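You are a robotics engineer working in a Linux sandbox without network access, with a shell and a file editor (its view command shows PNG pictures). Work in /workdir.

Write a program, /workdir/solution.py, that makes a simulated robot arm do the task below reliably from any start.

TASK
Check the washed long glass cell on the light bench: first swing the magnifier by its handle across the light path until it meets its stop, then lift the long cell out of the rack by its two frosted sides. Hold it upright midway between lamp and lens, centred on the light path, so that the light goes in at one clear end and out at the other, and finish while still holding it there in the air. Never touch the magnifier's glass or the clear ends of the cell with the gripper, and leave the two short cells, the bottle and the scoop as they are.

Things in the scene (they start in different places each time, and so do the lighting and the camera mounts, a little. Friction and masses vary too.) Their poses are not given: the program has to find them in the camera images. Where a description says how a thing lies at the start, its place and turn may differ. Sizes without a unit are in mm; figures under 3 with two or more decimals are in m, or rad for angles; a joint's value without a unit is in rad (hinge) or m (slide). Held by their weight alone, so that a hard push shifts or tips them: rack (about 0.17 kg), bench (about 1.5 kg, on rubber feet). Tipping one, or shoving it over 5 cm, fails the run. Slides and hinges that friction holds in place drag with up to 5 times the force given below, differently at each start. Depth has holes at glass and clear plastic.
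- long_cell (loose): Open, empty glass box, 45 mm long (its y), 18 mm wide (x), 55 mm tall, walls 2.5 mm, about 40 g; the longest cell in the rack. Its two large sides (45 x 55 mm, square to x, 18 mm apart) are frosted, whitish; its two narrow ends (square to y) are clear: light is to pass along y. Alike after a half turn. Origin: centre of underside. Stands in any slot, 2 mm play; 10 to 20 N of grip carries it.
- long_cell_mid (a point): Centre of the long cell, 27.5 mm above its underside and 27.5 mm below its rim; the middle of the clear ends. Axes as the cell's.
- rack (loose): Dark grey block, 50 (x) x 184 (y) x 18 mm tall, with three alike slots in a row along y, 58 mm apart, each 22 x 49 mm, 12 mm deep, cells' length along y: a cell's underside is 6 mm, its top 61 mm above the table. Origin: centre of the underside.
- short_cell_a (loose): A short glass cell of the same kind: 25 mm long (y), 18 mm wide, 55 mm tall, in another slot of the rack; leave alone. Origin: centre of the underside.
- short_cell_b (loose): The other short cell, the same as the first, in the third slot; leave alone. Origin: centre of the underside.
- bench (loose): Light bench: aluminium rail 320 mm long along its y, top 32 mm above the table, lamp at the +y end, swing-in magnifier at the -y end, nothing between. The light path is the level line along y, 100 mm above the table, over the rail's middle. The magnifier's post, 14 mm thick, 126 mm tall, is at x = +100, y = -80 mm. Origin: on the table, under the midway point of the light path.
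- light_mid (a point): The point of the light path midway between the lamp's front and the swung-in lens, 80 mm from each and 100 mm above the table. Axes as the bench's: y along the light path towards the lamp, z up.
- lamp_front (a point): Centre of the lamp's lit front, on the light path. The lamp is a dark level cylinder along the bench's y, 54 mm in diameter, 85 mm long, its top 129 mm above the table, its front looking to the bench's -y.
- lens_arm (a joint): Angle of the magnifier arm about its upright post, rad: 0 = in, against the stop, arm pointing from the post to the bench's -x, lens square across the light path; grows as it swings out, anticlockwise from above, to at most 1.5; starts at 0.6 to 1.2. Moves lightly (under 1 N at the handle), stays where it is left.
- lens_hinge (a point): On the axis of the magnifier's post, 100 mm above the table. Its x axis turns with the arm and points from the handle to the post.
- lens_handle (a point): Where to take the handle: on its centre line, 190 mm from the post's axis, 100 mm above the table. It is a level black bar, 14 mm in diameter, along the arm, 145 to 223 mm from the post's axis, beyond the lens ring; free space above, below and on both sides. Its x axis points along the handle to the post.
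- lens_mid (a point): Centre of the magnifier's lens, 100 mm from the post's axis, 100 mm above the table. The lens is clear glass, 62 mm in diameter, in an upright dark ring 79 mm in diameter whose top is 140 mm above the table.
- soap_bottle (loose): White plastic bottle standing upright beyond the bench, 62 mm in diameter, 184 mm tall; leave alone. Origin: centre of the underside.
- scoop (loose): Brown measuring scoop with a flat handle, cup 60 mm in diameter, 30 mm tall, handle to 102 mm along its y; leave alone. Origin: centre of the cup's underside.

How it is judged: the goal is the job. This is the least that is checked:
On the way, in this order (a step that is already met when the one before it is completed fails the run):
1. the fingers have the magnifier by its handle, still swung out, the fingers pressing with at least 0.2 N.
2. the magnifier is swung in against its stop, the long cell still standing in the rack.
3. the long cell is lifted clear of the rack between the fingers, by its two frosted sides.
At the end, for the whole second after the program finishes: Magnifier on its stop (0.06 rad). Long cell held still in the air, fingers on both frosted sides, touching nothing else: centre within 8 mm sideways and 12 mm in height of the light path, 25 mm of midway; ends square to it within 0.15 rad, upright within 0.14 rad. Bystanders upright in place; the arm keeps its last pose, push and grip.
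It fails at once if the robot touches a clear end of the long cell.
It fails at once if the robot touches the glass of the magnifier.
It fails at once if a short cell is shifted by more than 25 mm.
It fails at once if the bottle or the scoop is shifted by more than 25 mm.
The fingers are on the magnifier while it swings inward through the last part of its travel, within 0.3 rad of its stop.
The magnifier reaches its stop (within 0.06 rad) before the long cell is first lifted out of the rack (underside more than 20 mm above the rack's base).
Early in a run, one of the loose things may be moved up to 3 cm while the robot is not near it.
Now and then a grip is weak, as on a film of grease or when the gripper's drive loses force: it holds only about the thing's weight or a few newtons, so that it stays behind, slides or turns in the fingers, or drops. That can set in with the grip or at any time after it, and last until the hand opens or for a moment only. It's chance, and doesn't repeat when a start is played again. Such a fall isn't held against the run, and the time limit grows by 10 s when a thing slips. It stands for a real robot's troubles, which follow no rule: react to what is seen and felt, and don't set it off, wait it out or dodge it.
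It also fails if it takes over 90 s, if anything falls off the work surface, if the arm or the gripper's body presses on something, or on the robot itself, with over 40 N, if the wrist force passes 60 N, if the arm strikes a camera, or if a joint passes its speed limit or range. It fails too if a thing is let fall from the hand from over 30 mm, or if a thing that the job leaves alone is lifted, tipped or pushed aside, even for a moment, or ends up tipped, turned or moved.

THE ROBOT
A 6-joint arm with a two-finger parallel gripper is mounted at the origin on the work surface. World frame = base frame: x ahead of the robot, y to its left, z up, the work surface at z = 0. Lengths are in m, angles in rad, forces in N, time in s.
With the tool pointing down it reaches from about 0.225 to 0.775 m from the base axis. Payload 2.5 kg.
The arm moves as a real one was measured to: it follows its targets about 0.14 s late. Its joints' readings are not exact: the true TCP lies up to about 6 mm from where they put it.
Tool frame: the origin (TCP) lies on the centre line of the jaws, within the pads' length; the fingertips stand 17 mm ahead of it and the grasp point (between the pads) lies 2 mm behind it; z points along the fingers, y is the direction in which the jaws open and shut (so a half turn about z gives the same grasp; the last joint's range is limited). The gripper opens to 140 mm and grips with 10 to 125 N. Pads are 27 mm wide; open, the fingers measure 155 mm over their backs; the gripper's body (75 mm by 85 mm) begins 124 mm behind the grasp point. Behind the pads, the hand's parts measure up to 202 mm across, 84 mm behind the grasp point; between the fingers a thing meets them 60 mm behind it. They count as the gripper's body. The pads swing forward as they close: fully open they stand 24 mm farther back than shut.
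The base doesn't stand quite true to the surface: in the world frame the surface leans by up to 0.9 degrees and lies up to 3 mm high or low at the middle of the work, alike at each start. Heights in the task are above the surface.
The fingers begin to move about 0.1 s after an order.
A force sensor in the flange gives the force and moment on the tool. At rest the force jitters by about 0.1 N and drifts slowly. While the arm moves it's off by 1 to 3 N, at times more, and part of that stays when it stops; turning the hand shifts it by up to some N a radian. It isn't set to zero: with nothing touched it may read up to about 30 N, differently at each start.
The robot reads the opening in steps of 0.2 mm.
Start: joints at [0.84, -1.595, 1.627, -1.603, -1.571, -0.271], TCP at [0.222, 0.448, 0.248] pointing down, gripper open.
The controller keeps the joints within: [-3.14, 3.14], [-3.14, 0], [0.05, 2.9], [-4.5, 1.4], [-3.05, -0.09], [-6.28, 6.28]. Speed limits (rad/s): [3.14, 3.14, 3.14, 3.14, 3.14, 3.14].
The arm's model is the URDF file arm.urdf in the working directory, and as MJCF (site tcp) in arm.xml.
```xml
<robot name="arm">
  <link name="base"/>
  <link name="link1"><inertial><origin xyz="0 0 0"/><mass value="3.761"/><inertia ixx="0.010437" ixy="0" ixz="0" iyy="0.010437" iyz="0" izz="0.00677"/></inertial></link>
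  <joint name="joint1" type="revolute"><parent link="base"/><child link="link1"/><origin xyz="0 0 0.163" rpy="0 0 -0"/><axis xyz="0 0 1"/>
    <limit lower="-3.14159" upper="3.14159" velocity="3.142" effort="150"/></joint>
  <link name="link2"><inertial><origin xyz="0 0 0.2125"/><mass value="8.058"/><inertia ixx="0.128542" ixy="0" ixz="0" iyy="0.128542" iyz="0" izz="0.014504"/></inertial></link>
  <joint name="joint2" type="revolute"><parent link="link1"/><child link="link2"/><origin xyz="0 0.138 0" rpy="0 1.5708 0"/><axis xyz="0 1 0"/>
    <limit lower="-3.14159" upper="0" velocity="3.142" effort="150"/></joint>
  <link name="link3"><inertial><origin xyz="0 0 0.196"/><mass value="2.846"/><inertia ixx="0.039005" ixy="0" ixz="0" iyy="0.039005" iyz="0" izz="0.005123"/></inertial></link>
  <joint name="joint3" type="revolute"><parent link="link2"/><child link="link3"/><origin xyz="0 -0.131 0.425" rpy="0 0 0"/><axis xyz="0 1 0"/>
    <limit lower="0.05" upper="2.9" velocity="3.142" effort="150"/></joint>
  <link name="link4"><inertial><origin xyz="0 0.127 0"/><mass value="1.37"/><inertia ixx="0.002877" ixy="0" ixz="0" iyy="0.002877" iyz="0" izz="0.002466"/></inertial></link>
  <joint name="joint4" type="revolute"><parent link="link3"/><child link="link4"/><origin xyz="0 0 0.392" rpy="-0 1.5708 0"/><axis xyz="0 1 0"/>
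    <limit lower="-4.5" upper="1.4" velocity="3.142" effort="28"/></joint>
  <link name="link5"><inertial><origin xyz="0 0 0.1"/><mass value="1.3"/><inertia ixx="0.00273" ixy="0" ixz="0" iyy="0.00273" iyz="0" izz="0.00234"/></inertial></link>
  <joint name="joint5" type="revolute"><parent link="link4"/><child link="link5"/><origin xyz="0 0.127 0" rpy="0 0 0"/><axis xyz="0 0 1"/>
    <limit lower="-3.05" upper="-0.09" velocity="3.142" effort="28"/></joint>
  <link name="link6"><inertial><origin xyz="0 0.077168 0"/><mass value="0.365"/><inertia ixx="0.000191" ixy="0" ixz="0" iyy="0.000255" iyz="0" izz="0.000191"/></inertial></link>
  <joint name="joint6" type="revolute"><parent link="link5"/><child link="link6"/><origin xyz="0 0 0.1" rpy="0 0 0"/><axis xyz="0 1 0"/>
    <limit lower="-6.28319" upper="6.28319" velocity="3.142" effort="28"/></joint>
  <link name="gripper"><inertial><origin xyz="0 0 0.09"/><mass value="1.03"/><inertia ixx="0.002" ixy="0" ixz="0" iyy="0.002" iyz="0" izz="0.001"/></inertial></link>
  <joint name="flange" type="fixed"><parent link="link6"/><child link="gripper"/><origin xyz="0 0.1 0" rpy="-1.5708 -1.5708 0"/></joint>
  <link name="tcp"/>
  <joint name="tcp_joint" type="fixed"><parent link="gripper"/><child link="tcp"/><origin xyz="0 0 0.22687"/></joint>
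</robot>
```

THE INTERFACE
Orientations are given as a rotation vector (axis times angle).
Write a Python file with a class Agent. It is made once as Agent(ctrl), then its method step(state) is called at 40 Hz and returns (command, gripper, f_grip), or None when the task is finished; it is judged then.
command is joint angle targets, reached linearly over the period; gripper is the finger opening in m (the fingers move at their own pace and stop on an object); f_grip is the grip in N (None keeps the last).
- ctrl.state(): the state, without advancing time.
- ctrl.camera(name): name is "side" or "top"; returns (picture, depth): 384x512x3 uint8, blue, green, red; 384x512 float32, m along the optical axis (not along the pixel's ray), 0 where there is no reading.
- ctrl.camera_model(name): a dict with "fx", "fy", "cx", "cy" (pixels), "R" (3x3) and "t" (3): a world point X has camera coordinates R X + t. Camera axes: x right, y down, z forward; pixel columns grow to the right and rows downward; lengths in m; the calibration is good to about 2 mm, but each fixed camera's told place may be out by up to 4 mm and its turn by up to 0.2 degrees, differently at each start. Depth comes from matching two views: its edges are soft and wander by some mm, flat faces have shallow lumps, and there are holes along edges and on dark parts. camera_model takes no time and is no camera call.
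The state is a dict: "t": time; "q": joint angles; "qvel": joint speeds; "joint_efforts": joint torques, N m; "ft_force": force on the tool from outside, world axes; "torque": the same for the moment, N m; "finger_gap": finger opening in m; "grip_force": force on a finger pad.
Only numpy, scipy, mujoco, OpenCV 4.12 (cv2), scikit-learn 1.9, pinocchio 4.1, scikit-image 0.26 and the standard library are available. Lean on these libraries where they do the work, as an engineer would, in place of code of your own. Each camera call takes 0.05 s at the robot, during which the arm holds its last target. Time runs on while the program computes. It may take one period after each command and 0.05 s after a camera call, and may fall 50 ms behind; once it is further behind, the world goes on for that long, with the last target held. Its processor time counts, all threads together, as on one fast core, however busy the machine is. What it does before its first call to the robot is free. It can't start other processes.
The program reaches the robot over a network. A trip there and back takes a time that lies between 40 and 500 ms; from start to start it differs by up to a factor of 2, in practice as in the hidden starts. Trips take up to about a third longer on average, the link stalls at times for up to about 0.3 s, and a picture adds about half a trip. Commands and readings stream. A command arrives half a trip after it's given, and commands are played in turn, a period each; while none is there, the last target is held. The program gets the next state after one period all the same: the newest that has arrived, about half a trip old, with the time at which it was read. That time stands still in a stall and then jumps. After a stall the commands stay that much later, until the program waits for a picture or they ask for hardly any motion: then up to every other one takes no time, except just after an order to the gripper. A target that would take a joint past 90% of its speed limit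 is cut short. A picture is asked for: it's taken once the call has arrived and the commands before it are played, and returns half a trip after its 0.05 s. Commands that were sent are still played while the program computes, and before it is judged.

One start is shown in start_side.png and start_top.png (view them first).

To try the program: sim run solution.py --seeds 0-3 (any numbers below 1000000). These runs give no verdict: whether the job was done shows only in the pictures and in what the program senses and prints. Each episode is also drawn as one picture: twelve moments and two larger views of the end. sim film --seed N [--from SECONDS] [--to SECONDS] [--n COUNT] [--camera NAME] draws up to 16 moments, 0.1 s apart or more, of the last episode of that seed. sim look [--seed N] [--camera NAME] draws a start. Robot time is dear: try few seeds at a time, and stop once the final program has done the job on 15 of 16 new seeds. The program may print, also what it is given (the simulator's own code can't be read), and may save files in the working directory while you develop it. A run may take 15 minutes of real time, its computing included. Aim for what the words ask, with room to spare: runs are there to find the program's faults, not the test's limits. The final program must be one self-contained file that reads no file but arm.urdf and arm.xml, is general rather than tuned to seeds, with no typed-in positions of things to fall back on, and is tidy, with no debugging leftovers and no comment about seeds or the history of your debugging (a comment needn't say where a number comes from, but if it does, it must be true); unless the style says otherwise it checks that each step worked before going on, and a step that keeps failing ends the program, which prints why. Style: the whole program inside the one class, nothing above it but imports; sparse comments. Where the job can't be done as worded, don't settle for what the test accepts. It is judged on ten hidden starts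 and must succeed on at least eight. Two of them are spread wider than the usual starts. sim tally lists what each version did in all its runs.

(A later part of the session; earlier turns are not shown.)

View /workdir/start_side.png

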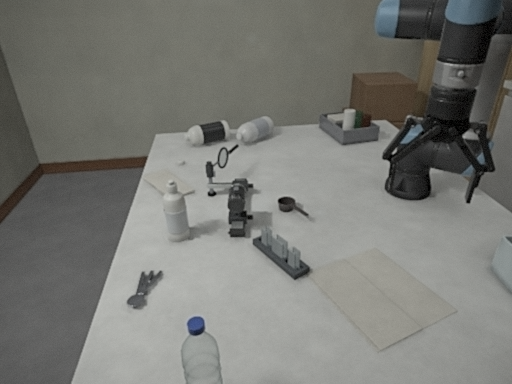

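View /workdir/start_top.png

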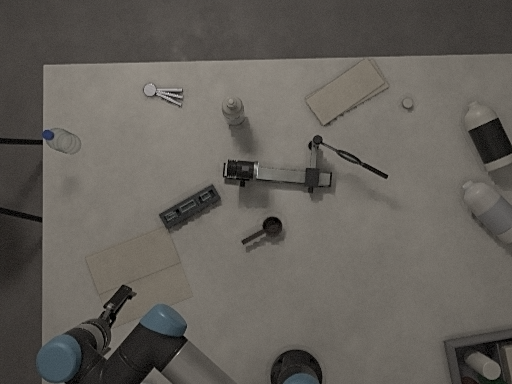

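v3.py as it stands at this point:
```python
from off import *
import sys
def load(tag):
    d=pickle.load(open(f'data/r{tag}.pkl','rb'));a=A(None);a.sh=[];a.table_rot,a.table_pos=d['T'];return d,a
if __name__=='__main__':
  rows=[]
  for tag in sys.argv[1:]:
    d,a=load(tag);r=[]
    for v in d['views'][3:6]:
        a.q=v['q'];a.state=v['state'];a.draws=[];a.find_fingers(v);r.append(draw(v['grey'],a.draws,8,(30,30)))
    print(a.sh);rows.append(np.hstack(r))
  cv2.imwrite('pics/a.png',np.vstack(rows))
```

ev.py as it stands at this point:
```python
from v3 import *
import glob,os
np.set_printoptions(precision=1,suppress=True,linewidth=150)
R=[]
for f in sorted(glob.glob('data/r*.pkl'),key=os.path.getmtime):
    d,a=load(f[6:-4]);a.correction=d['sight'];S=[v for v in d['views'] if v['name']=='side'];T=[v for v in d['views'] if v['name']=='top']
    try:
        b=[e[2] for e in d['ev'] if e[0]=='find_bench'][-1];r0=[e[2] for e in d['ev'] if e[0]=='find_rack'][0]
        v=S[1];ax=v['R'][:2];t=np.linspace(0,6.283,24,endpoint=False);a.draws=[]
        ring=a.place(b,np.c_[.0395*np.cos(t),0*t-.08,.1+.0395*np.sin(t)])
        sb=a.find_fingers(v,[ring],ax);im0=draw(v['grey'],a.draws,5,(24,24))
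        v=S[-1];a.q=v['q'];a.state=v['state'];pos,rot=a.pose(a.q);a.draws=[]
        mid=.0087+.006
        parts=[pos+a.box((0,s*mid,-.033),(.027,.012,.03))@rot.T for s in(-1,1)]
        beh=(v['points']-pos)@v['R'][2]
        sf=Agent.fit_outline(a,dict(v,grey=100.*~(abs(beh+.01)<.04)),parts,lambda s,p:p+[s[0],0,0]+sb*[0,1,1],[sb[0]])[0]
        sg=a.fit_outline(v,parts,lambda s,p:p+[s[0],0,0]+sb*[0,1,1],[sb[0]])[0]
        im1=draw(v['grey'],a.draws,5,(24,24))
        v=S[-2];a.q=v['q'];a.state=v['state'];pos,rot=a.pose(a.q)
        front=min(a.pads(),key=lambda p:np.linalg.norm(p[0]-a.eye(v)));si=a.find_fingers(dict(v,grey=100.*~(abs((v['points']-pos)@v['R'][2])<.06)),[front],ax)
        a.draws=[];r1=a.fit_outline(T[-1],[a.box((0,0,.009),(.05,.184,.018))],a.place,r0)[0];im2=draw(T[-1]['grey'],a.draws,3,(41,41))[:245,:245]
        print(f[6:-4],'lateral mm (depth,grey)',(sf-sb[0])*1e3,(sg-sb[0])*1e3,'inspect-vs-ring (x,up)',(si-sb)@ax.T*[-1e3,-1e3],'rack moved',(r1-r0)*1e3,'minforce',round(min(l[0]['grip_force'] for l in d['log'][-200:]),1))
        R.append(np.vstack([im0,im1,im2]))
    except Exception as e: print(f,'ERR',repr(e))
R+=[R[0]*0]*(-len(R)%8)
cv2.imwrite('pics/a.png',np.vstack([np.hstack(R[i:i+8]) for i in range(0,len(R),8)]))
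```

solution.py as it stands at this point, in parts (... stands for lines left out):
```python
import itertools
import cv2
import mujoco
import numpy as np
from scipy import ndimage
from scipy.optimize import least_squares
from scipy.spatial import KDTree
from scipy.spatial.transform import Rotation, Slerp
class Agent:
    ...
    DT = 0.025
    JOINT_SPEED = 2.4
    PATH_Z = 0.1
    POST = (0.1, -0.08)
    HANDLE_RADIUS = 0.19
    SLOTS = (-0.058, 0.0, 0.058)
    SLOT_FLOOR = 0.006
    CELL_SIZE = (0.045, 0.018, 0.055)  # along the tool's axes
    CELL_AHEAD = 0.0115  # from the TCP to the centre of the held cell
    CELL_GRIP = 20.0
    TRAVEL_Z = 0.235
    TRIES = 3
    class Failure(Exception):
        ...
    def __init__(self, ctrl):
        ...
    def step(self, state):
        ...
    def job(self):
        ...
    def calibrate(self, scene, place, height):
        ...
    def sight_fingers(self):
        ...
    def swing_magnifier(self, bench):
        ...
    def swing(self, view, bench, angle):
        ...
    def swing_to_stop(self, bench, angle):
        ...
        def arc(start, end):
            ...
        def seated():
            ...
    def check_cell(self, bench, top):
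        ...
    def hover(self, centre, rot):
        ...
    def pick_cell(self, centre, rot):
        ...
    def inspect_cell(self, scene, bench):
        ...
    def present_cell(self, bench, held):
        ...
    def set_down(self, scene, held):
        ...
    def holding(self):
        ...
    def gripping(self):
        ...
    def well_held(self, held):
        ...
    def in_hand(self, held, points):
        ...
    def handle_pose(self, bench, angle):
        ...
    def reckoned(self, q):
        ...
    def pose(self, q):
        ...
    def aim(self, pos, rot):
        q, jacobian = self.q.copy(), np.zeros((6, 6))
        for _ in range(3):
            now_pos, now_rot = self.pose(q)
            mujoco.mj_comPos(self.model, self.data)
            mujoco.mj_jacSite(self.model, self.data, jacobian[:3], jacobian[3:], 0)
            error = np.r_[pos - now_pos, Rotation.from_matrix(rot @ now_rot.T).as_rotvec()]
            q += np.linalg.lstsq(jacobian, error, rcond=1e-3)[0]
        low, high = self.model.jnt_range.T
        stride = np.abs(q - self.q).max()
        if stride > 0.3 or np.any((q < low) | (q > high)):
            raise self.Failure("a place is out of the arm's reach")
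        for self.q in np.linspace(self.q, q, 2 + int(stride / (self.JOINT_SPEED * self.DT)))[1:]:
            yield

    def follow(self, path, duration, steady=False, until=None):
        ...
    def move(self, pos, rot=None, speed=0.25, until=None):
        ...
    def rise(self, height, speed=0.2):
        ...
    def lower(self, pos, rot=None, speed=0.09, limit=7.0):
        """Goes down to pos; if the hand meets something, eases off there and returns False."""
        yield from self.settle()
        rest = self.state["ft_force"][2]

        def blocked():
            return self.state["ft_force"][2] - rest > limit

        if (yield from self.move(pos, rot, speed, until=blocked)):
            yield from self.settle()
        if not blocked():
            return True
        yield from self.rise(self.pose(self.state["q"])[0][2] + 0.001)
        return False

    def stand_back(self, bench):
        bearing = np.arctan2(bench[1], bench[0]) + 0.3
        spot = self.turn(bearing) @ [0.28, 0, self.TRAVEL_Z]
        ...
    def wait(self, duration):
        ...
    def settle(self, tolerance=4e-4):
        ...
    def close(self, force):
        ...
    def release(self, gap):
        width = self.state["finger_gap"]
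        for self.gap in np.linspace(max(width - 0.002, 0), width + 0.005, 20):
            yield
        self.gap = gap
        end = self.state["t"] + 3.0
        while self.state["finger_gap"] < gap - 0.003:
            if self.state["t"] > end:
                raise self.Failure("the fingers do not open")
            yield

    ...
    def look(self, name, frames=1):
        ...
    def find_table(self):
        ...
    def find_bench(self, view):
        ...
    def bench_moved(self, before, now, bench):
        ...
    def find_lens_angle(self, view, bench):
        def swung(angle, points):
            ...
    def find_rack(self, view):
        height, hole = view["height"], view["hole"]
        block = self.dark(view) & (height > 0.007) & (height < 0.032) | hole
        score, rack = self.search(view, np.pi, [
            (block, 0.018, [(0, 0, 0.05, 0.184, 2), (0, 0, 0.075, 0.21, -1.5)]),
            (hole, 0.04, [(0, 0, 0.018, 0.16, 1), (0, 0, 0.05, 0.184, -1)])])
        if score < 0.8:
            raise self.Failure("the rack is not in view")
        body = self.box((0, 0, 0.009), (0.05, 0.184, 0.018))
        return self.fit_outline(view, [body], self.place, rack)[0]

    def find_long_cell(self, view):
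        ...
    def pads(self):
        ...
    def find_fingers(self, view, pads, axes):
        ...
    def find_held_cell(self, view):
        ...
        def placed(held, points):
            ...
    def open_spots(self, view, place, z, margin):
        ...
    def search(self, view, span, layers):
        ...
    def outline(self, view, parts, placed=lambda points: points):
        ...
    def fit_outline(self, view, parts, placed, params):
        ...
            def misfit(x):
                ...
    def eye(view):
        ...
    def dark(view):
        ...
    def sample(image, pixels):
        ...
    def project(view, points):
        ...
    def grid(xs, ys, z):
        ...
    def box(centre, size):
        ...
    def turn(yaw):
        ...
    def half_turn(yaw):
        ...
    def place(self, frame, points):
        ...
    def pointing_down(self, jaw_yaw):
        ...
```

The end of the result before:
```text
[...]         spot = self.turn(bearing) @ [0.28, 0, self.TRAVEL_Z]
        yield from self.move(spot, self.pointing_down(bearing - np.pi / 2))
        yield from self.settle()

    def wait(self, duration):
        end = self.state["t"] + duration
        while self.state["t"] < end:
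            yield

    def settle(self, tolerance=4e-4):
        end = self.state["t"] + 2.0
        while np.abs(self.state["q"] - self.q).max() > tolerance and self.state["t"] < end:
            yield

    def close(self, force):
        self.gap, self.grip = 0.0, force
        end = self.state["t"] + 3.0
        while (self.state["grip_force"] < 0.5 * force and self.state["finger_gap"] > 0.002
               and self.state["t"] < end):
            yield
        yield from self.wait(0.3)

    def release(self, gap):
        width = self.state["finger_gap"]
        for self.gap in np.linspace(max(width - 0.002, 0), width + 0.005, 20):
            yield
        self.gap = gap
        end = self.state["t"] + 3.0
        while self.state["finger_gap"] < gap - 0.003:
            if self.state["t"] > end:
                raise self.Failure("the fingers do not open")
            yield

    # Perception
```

```bash
cd /workdir; python - <<'E'
s=open('solution.py').read()
def rep(a,b):
    global s
    assert a in s,a
    s=s.replace(a,b)
rep('''        if (yield from self.move(pos, rot, speed, until=blocked)):
            yield from self.settle()
        if not blocked():
            return True
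''','''        while not blocked():
            arrived = yield from self.move(pos, rot, speed, until=blocked)
            yield from self.settle()
            if arrived and not blocked():
                return True
''')
rep('''        for self.gap in np.linspace(max(width - 0.002, 0), width + 0.005, 20):
            yield
''','''        for opening in np.linspace(max(width - 0.002, 0), width + 0.005, 20):
            self.gap = opening
            yield
''')
rep('''        for self.q in np.linspace(self.q, q, 2 + int(stride / (self.JOINT_SPEED * self.DT)))[1:]:
''','''        for target in np.linspace(self.q, q, 2 + int(stride / (self.JOINT_SPEED * self.DT)))[1:]:
            self.q = target
''')
open('solution.py','w').write(s)
E
rm -f data/r*.pkl; cat solution.py wrap.py > dev.py
sim run dev.py --seeds 100-107 > o1.txt; grep -v -e printed -e 'lower True' -e drawn -e 'find_fingers \[' -e find_rack -e 'moved False' -e find_bench -e swing_to -e inspect_ -e 'pick_cell True' o1.txt | sed 's/(forces smo.*limit)//'; python ev.py
```

View /workdir/pics/a.png

```text
seed 100: ran (51.23 s, 2.23 s of it while the program computed)
  peaks : {'wrist_N': 4.49, 'joint_speed': 0.67}
    tag 72843
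    14.2 find_lens_angle 1.199335483790024
    30.5 find_lens_angle 0.009814855226575657
    30.5 find_long_cell [0.5451 0.4073 0.0335]
    43.4 find_held_cell [0.0011 0.     0.0136]
    49.1 present_cell True
    end 49.0917 0.017384 22.481342554092407
seed 101: ran (52.11 s, 2.29 s of it while the program computed)
  peaks : {'wrist_N': 5.52, 'joint_speed': 0.69}
    tag 91765
    15.2 find_lens_angle 0.6441643599741748
    30.8 find_lens_angle 0.006476389017524931
    30.8 find_long_cell [0.4951 0.3244 0.0335]
    43.6 find_held_cell [-0.0001  0.      0.0024]
    49.8 present_cell True
    end 49.775 0.017384 21.89675599336624
seed 102: ran (50.97 s, 2.31 s of it while the program computed)
  peaks : {'wrist_N': 5.82, 'joint_speed': 0.72}
    tag 82528
    14.2 find_lens_angle 0.6959719692765772
    28.1 find_lens_angle 0.010886507057729462
    28.1 find_long_cell [0.4617 0.3136 0.0335]
    43.5 find_held_cell [ 0.0005  0.0024 -0.023 ]
    49.0 present_cell True
    end 49.0333 0.017172 21.52936041355133
seed 103: ran (52.37 s, 2.3 s of it while the program computed)
  peaks : {'wrist_N': 5.05, 'joint_speed': 0.59}
    tag 88454
    14.5 find_lens_angle 0.6257674479447219
    30.8 find_lens_angle 0.0009929947323880563
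    30.8 find_long_cell [0.559  0.3275 0.0335]
    44.4 find_held_cell [ 0.0005  0.     -0.0272]
    50.4 present_cell True
    end 50.35 0.017384 21.73812299966812
seed 104: ran (52.76 s, 2.38 s of it while the program computed)
  peaks : {'wrist_N': 5.5, 'joint_speed': 0.53}
    tag 68608
    15.7 find_lens_angle 0.7768373980688345
    32.1 find_lens_angle 0.013118151657823698
    32.1 find_long_cell [0.5461 0.2155 0.0335]
    44.4 find_held_cell [-0.0003  0.     -0.0227]
    50.3 present_cell True
    end 50.3417 0.017384 21.40062689781189
seed 105: ran (53.96 s, 2.38 s of it while the program computed)
  peaks : {'wrist_N': 5.57, 'joint_speed': 0.54}
    tag 95205
    16.0 find_lens_angle 0.978691554142691
    32.7 find_lens_angle 0.012755742090748255
    32.7 find_long_cell [0.5316 0.3036 0.0335]
    45.7 find_held_cell [ 0.0013  0.     -0.0287]
    51.7 present_cell True
    end 51.7333 0.017384 21.756727695465088
seed 106: ran (52.28 s, 2.36 s of it while the program computed)
  peaks : {'wrist_N': 5.73, 'joint_speed': 0.59}
    tag 102740
    15.3 find_lens_angle 0.7687467214099187
    30.8 find_lens_angle 0.005324209274823749
    30.8 find_long_cell [0.5474 0.359  0.0335]
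    44.1 find_held_cell [-0.0002  0.     -0.0075]
    50.0 present_cell True
    end 50.05 0.017384 21.20857447385788
seed 107: ran (52.96 s, 2.36 s of it while the program computed)
  peaks : {'wrist_N': 5.08, 'joint_speed': 0.65}
    tag 64375
    14.6 find_lens_angle 1.1517341005535182
    31.3 find_lens_angle 0.004552523751282621
    31.3 find_long_cell [0.5053 0.2365 0.0335]
    44.7 find_held_cell [ 0.0007  0.     -0.029 ]
    50.8 present_cell True
    end 50.8 0.017172 28.224894404411316
8 run
91765 lateral mm (depth,grey) [-3.] [-1.6] inspect-vs-ring (x,up) [-2.3 -0.3] rack moved [-0.7 -0.2 -2. ] minforce 21.9
72843 lateral mm (depth,grey) [-2.] [-0.2] inspect-vs-ring (x,up) [-2.1 -2.1] rack moved [  2.8  -1.6 -19.6] minforce 22.4
88454 lateral mm (depth,grey) [-3.4] [-1.8] inspect-vs-ring (x,up) [-2.3 -2.3] rack moved [ 4.4 -2.2 -7.2] minforce 21.7
82528 lateral mm (depth,grey) [-0.7] [-0.4] inspect-vs-ring (x,up) [-2.1  0.2] rack moved [ 0.1 -0.  -1.1] minforce 21.5
68608 lateral mm (depth,grey) [-3.5] [-2.3] inspect-vs-ring (x,up) [-4.3 -0.6] rack moved [ 0.2 -0.2 -1. ] minforce 21.4
102740 lateral mm (depth,grey) [-3.5] [-2.] inspect-vs-ring (x,up) [-3.8 -1.8] rack moved [-0. -0.  0.] minforce 21.2
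64375 lateral mm (depth,grey) [-2.7] [-2.6] inspect-vs-ring (x,up) [-3.4 -2.5] rack moved [-0.1 -0.1  1.4] minforce 28.2
95205 lateral mm (depth,grey) [-4.1] [-1.5] inspect-vs-ring (x,up) [-2.7 -6.5] rack moved [-3.  -1.5  1. ] minforce 21.7
```

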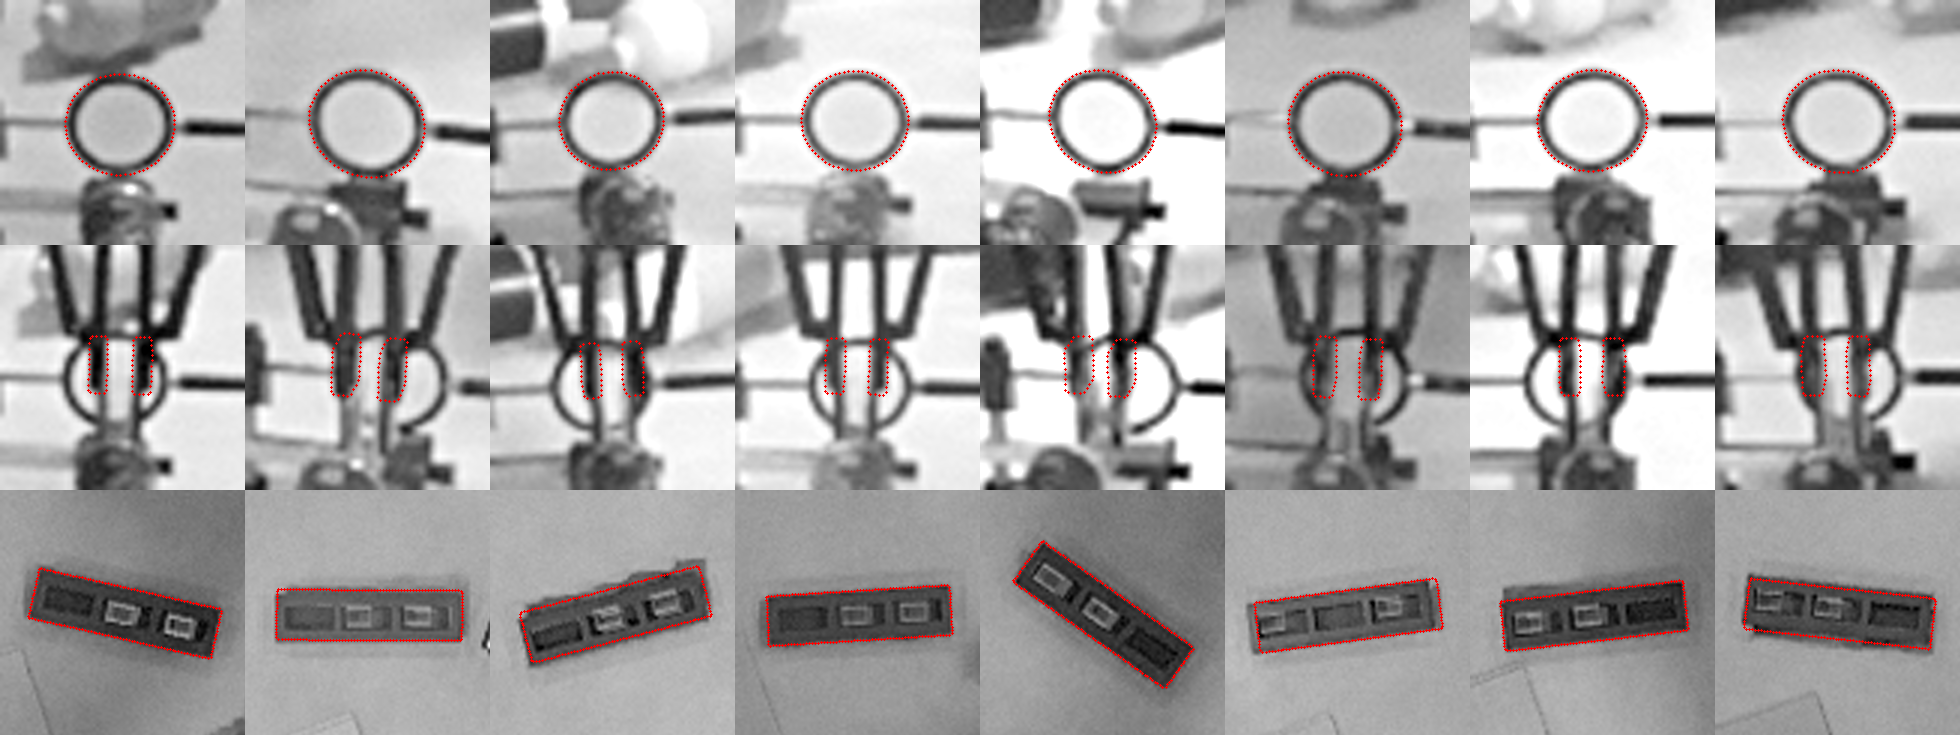

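```bash
cd /workdir; sed -i "s/=='find_rack'\]\[0\]/=='find_rack'][-1]/" ev.py; python ev.py | sed 's/lateral.*rack/rack/'; grep -e tag -e find_rack -e find_bench o1.txt; python - <<'E'
from v3 import *
R=[]
for t in (72843,88454,102740,95205):
    d,a=load(t);T=[v for v in d['views'] if v['name']=='top'];r=[e[2] for e in d['ev'] if e[0]=='find_rack'][-1];c=[]
    for v in (T[1],T[-2],T[-1]):
        pts,n=a.outline(v,[a.place(r,a.box((0,0,.009),(.05,.184,.018)))]);c.append(draw(v['grey'],[a.project(v,pts)],6,(40,24)))
    R.append(np.vstack(c))
cv2.imwrite('pics/a.png',np.hstack(R))
E
```

View /workdir/pics/a.png

```text
91765 rack moved [-0.4 -0.1 -2.4] minforce 21.9
72843 rack moved [  1.2   0.2 -17.7] minforce 22.4
88454 rack moved [ 4.3 -1.9 -6.2] minforce 21.7
82528 rack moved [ 0.  -0.1 -0.6] minforce 21.5
68608 rack moved [ 0.1 -0.3 -1.3] minforce 21.4
102740 rack moved [ 0.7 -6.9 -0.3] minforce 21.2
64375 rack moved [-0.1 -0.1 -0.6] minforce 28.2
95205 rack moved [-3.  -1.6  2. ] minforce 21.7
    tag 72843
    0.0 find_bench [0.4584 0.0352 5.9438]
    0.0 find_rack [ 0.5428  0.351  -0.0094]
    14.2 find_bench [0.4689 0.0545 5.9447]
    30.5 find_bench [0.4685 0.0575 5.9266]
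    30.5 find_rack [ 0.5445  0.3493 -0.0112]
    tag 91765
    0.0 find_bench [ 0.55   -0.0686  6.2033]
    0.0 find_rack [0.4834 0.2677 2.9338]
    15.2 find_bench [ 0.5257 -0.0669  6.2036]
    30.8 find_bench [ 0.5254 -0.0655  6.1913]
    30.8 find_rack [0.4832 0.2676 2.9342]
    tag 82528
    0.0 find_bench [ 0.4401 -0.0855  6.0701]
    0.0 find_rack [0.4639 0.2556 0.0393]
    14.2 find_bench [ 0.418  -0.089   6.0668]
    28.1 find_bench [ 0.417  -0.0868  6.0539]
    28.1 find_rack [0.464  0.2556 0.0387]
    tag 88454
    0.0 find_bench [ 0.5771 -0.1285  0.0415]
    0.0 find_rack [0.5732 0.2715 0.2512]
    14.5 find_bench [ 0.5638 -0.1394  0.0447]
    30.8 find_bench [ 0.5629 -0.1352  0.0232]
    30.8 find_rack [0.5733 0.2713 0.2499]
    tag 68608
    0.0 find_bench [ 0.6178 -0.0359  5.9916]
    0.0 find_rack [0.579  0.2632 2.5365]
    15.7 find_bench [ 0.5966 -0.0497  5.9929]
    32.1 find_bench [ 0.5957 -0.0473  5.974 ]
    32.1 find_rack [0.5791 0.2632 2.5368]
    tag 95205
    0.0 find_bench [ 0.6065 -0.0576  6.1615]
    0.0 find_rack [0.5374 0.3612 3.0434]
    16.0 find_bench [ 0.6176 -0.0341  6.1626]
    32.7 find_bench [ 0.6163 -0.0323  6.1372]
    32.7 find_rack [0.5374 0.3613 3.0424]
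    tag 102740
    0.0 find_bench [0.5229 0.0003 6.1373]
    0.0 find_rack [0.5483 0.3508 0.104 ]
    15.3 find_bench [ 0.5481 -0.0085  6.1372]
    30.8 find_bench [ 0.547  -0.0069  6.1279]
    30.8 find_rack [0.5474 0.359  0.1046]
    tag 64375
    0.0 find_bench [ 0.528  -0.0341  6.2646]
    0.0 find_rack [0.4989 0.2941 0.1078]
    14.6 find_bench [ 0.5162 -0.0575 -0.0152]
    31.3 find_bench [ 0.5155 -0.0558  6.2553]
    31.3 find_rack [0.4989 0.2941 0.1098]
```

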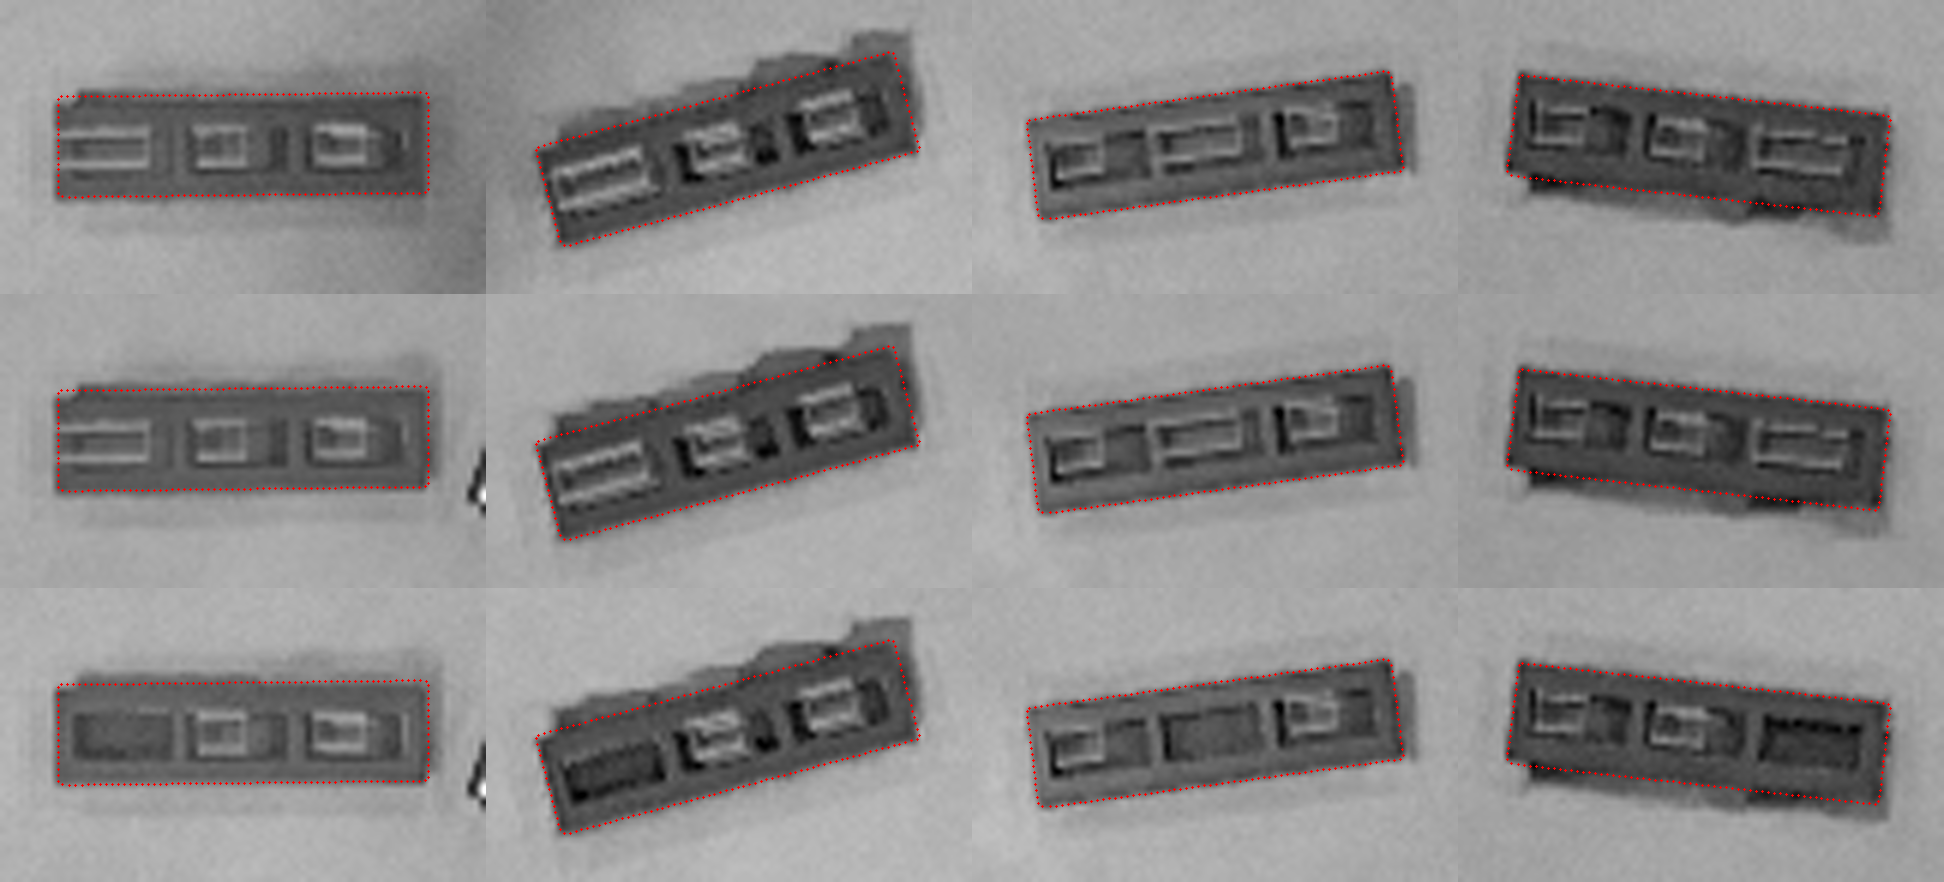

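```bash
cd /workdir; cat > v7.py <<'E'
from v3 import *
import glob
from scipy import ndimage
np.set_printoptions(precision=1,suppress=True,linewidth=170)
V=[]
for f in sorted(glob.glob('data/r*.pkl')):
    d,a=load(f[6:-4]);T=[v for v in d['views'] if v['name']=='top']
    for v in (T[1],[v for v in T if v['state']['t']>27][0]): V.append((f[6:-4],a,dict(v,height=v['height'].astype(float))))
for s in range(6):
    a=A(C(pickle.load(open(f'data/s{s}.pkl','rb'))));a.sh=[];a.find_table();V.append((s,a,a.look('top',2)))
if __name__=='__main__':
  R=[]
  for n,a,v in V:
    r=a.find_rack(v);c,_=a.find_long_cell(v);y=((c-[*r[:2],0])@a.turn(r[2]))[1]
    parts=[a.box((0,s,.0395),(.018,.045 if abs(s-y)<.01 else .025,.043)) for s in a.SLOTS]
    g=dict(v,grey=100.*~ndimage.binary_opening(ndimage.binary_closing(v['hole'])));a.draws=[]
    h,sh=a.fit_outline(g,parts,a.place,r)
    im=draw(np.where(v['hole'],0,v['grey']+40),a.draws,4,(38,24));R.append(im)
    h1,s1=a.fit_outline(g,[p for p in parts if np.ptp(p[:,1])>.04],lambda x,p:a.place([*x,h[2]],p),h[:2])
    print(n,(h-r)*1e3,round(sh,2),(h1-h[:2])*1e3,round(s1,2))
  R+=[R[0]*0]*(-len(R)%6)
  cv2.imwrite('pics/a.png',np.vstack([np.hstack(R[i:i+6]) for i in range(0,len(R),6)]))
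E
python v7.py
```

View /workdir/pics/a.png

```text
102740 [-0.8 -0.7 -3.8] 0.95 [-0.1  0. ] 0.98
102740 [-0.7 -1.  -3.8] 0.97 [-0.1  0.1] 1.0
64375 [-1.7 -1.2  1. ] 0.88 [0.  0.2] 0.91
64375 [-1.8 -1.  -1.3] 0.94 [0.  0.3] 1.0
68608 [-1.5 -1.8 -1.4] 0.92 [0.2 0.4] 1.0
68608 [-1.5 -1.6 -0.6] 0.98 [0.1 0.1] 1.0
72843 [-1.9 -2.  11.5] 0.88 [-0.2 -0.3] 0.9
72843 [-3.6 -0.3 13.3] 0.88 [-0.2 -0.3] 0.9
82528 [-0.4 -1.3 -8.3] 0.84 [-0.1  0.3] 0.83
82528 [-0.5 -1.4 -7.7] 0.85 [-0.1  0.3] 0.83
88454 [-2.5 -0.7 -1.7] 0.98 [ 0.1 -0.3] 1.0
88454 [-2.7 -0.5  0.4] 0.98 [ 0.1 -0.3] 1.0
91765 [-1.5 -1.5  4.1] 0.9 [-0.1 -0.5] 0.88
91765 [-1.3 -1.3  2.1] 0.95 [-0.  -0.4] 0.94
95205 [ 0.3 -0.5  0.6] 0.9 [-0.1  0.5] 0.94
95205 [ 0.3 -0.5  1.8] 0.91 [-0.1  0.3] 0.96
0 [-3.7  0.9  0.4] 0.9 [0.1 0.7] 0.92
1 [-1.6 -1.   0.3] 0.93 [ 0.1 -0. ] 0.96
2 [-0.5 -0.5 -2.6] 0.9 [-0.  0.] 0.92
3 [ 0.3 -0.6 -3.9] 0.93 [0.1 0.1] 0.91
4 [-1.4 -0.7 -2.7] 0.98 [-0. -0.] 1.0
5 [-0.7 -1.4 -1.1] 0.84 [ 0.1 -0.3] 0.8
```

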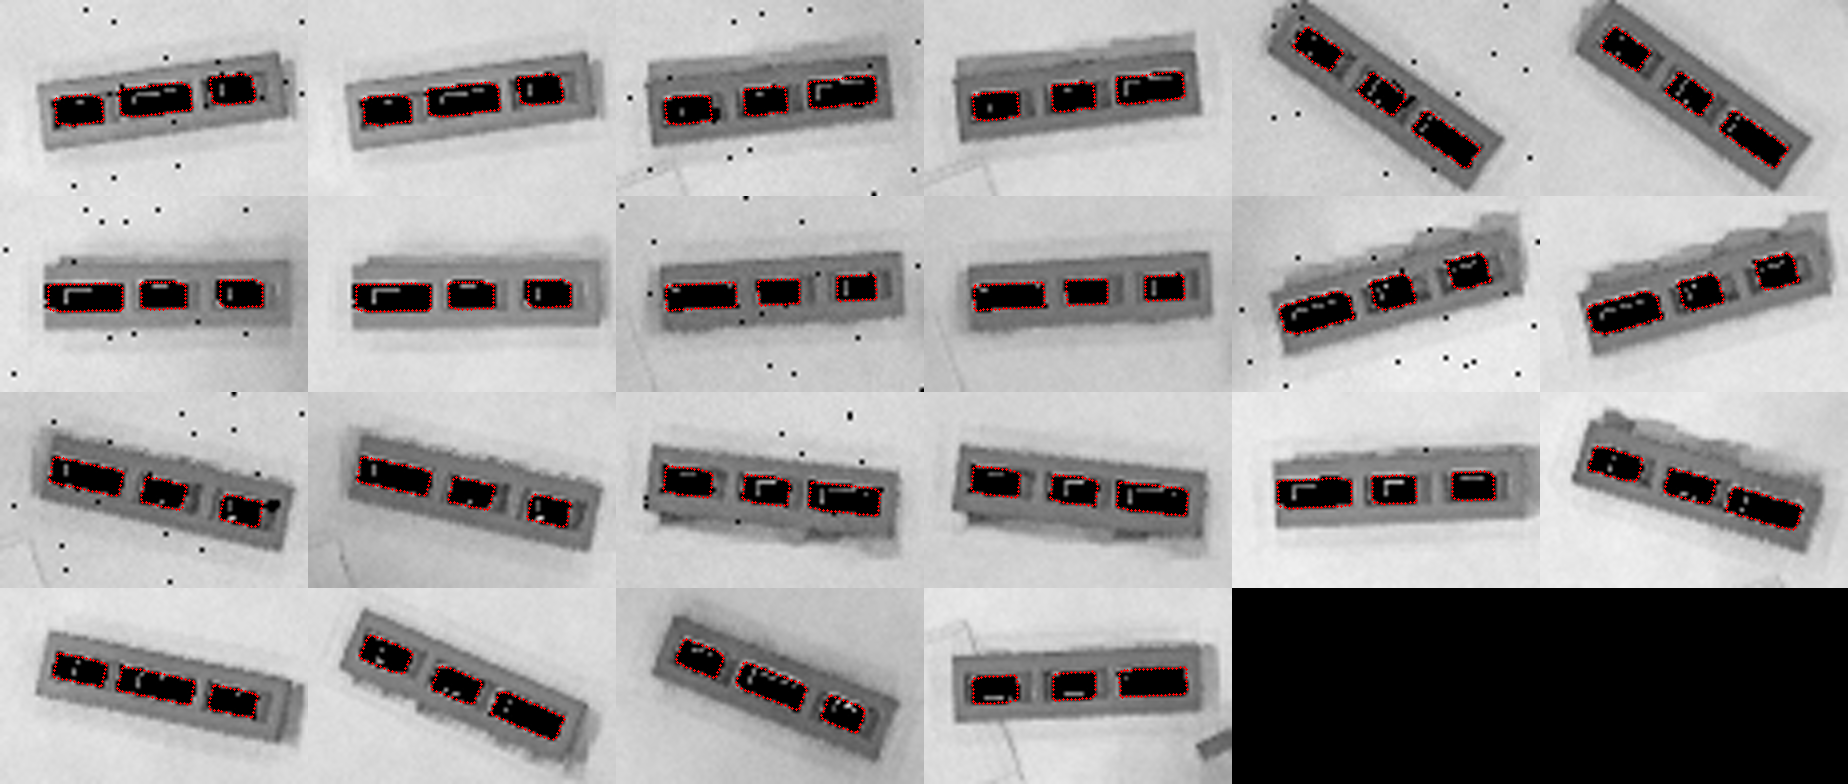

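```bash
cd /workdir; cp solution.py old.py; python - <<'E'
s=open('solution.py').read()
def between(a,b,new):
    global s
    i=s.index(a);j=s.index(b,i);s=s[:i]+new+s[j:]
between("        body = self.box((0, 0, 0.009)","    def pads",'''        return rack

    def find_long_cell(self, view):
        """Fits the three cells to the holes their glass leaves in the depth picture."""
        rack = self.find_rack(view)
        glass = ndimage.binary_opening(ndimage.binary_closing(view["hole"]))
        # The holes lie about 0.4 pixels right of and below the glass in the colour picture.
        holes = dict(view, grey=100.0 * ~glass, cx=view["cx"] + 0.4, cy=view["cy"] + 0.4)

        def cell(slot, length):
            return self.box((0, slot, 0.0395), (0.018, length, 0.043))

        fits = [self.fit_outline(holes, [cell(y, 0.045 if y == slot else 0.025) for y in self.SLOTS],
                                 self.place, rack) for slot in self.SLOTS]
        best = np.argmax([share for _, share in fits])
        slot, rack = self.SLOTS[best], fits[best][0]
        share = self.fit_outline(holes, [cell(slot, 0.045)], self.place, rack)[1]
        if min(share, fits[best][1]) < 0.68:
            raise self.Failure("the long cell is not standing in the rack")
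        centre = [0, slot, self.SLOT_FLOOR + self.CELL_SIZE[2] / 2]
        return self.place(rack, centre), self.pointing_down(self.half_turn(rack[2]))

''')
open('solution.py','w').write(s)
E
cat > v8.py <<'E'
from v7 import *
import old
o=old.Agent(None)
for n,a,v in V:
    a.sh=[];c,R=a.find_long_cell(v);c0,R0=o.find_long_cell(v);sh=a.sh;a.sh=[]
    u=a.project(v,c+[0,0,.006]);row,col=np.indices(v['hole'].shape)
    m=np.zeros(v['hole'].shape,'u1');cv2.fillConvexPoly(m,cv2.convexHull(a.project(v,c+a.box((0,0,-.006),(.051,.03,.043))@R.T).round().astype('i4')),1)
    try: a.find_long_cell(dict(v,hole=v['hole']&(m==0),height=np.where(m,.015,v['height'])));r='FOUND'
    except a.Failure as e: r=str(e)[:14]
    print(n,(c-c0)[:2]*1e3,round((R[1,1]-R0[1,1])*1e3),sh,'| missing:',r,a.sh)
E
python v8.py
```

```text
102740 [0.4 0.5] -4 [0.63, 0.94, 0.6, 0.96] | missing: the long cell  [0.46, 0.55, 0.44, 0.0]
102740 [0.5 0.2] -4 [0.65, 0.97, 0.61, 0.96] | missing: the long cell  [0.47, 0.56, 0.46, 0.0]
64375 [-0.5  0. ] 1 [0.87, 0.57, 0.6, 0.87] | missing: the long cell  [0.52, 0.42, 0.46, 0.0]
64375 [-0.6  0.2] -1 [0.94, 0.61, 0.62, 0.98] | missing: the long cell  [0.54, 0.44, 0.44, 0.0]
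68608 [-0.4 -0.6] -1 [0.62, 0.68, 0.92, 1.0] | missing: the long cell  [0.45, 0.51, 0.54, 0.0]
68608 [-0.4 -0.4] 0 [0.68, 0.67, 0.98, 1.0] | missing: the long cell  [0.49, 0.5, 0.59, 0.0]
72843 [-1.4 -0.9] 11 [0.64, 0.58, 0.88, 0.86] | missing: the long cell  [0.42, 0.37, 0.5, 0.0]
72843 [-3.1  0.9] 13 [0.64, 0.58, 0.88, 0.86] | missing: the long cell  [0.42, 0.37, 0.5, 0.0]
82528 [ 1.3 -0.2] -8 [0.56, 0.6, 0.84, 0.76] | missing: the long cell  [0.39, 0.42, 0.47, 0.0]
82528 [ 1.2 -0.2] -8 [0.57, 0.61, 0.85, 0.76] | missing: the long cell  [0.39, 0.43, 0.48, 0.0]
88454 [-1.2  0.5] -2 [0.61, 0.6, 0.98, 1.0] | missing: the long cell  [0.44, 0.43, 0.56, 0.0]
88454 [-1.5  0.7] 0 [0.61, 0.59, 0.98, 1.0] | missing: the long cell  [0.44, 0.44, 0.56, 0.0]
91765 [-0.6 -0.2] 4 [0.9, 0.61, 0.64, 0.88] | missing: the long cell  [0.53, 0.43, 0.47, 0.0]
91765 [-0.2 -0.1] 2 [0.95, 0.64, 0.65, 0.94] | missing: the long cell  [0.55, 0.45, 0.46, 0.0]
95205 [1.5 0.7] 1 [0.6, 0.58, 0.9, 0.94] | missing: the long cell  [0.44, 0.44, 0.51, 0.0]
95205 [1.6 0.7] 2 [0.59, 0.6, 0.91, 0.96] | missing: the long cell  [0.43, 0.43, 0.51, 0.0]
0 [-2.6  2. ] 0 [0.6, 0.59, 0.9, 0.92] | missing: the long cell  [0.44, 0.44, 0.53, 0.0]
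1 [-0.3  0.2] 0 [0.64, 0.65, 0.93, 0.96] | missing: the long cell  [0.47, 0.47, 0.55, 0.0]
2 [0.6 0.7] -2 [0.68, 0.9, 0.62, 0.94] | missing: the long cell  [0.49, 0.54, 0.44, 0.0]
3 [1.2 0.7] -4 [0.65, 0.65, 0.93, 0.96] | missing: the long cell  [0.48, 0.48, 0.56, 0.0]
4 [-0.2  0.5] -3 [0.67, 0.98, 0.65, 1.0] | missing: the long cell  [0.48, 0.57, 0.47, 0.0]
5 [ 0.4 -0.2] -1 [0.84, 0.6, 0.58, 0.76] | missing: the long cell  [0.5, 0.42, 0.42, 0.0]
```

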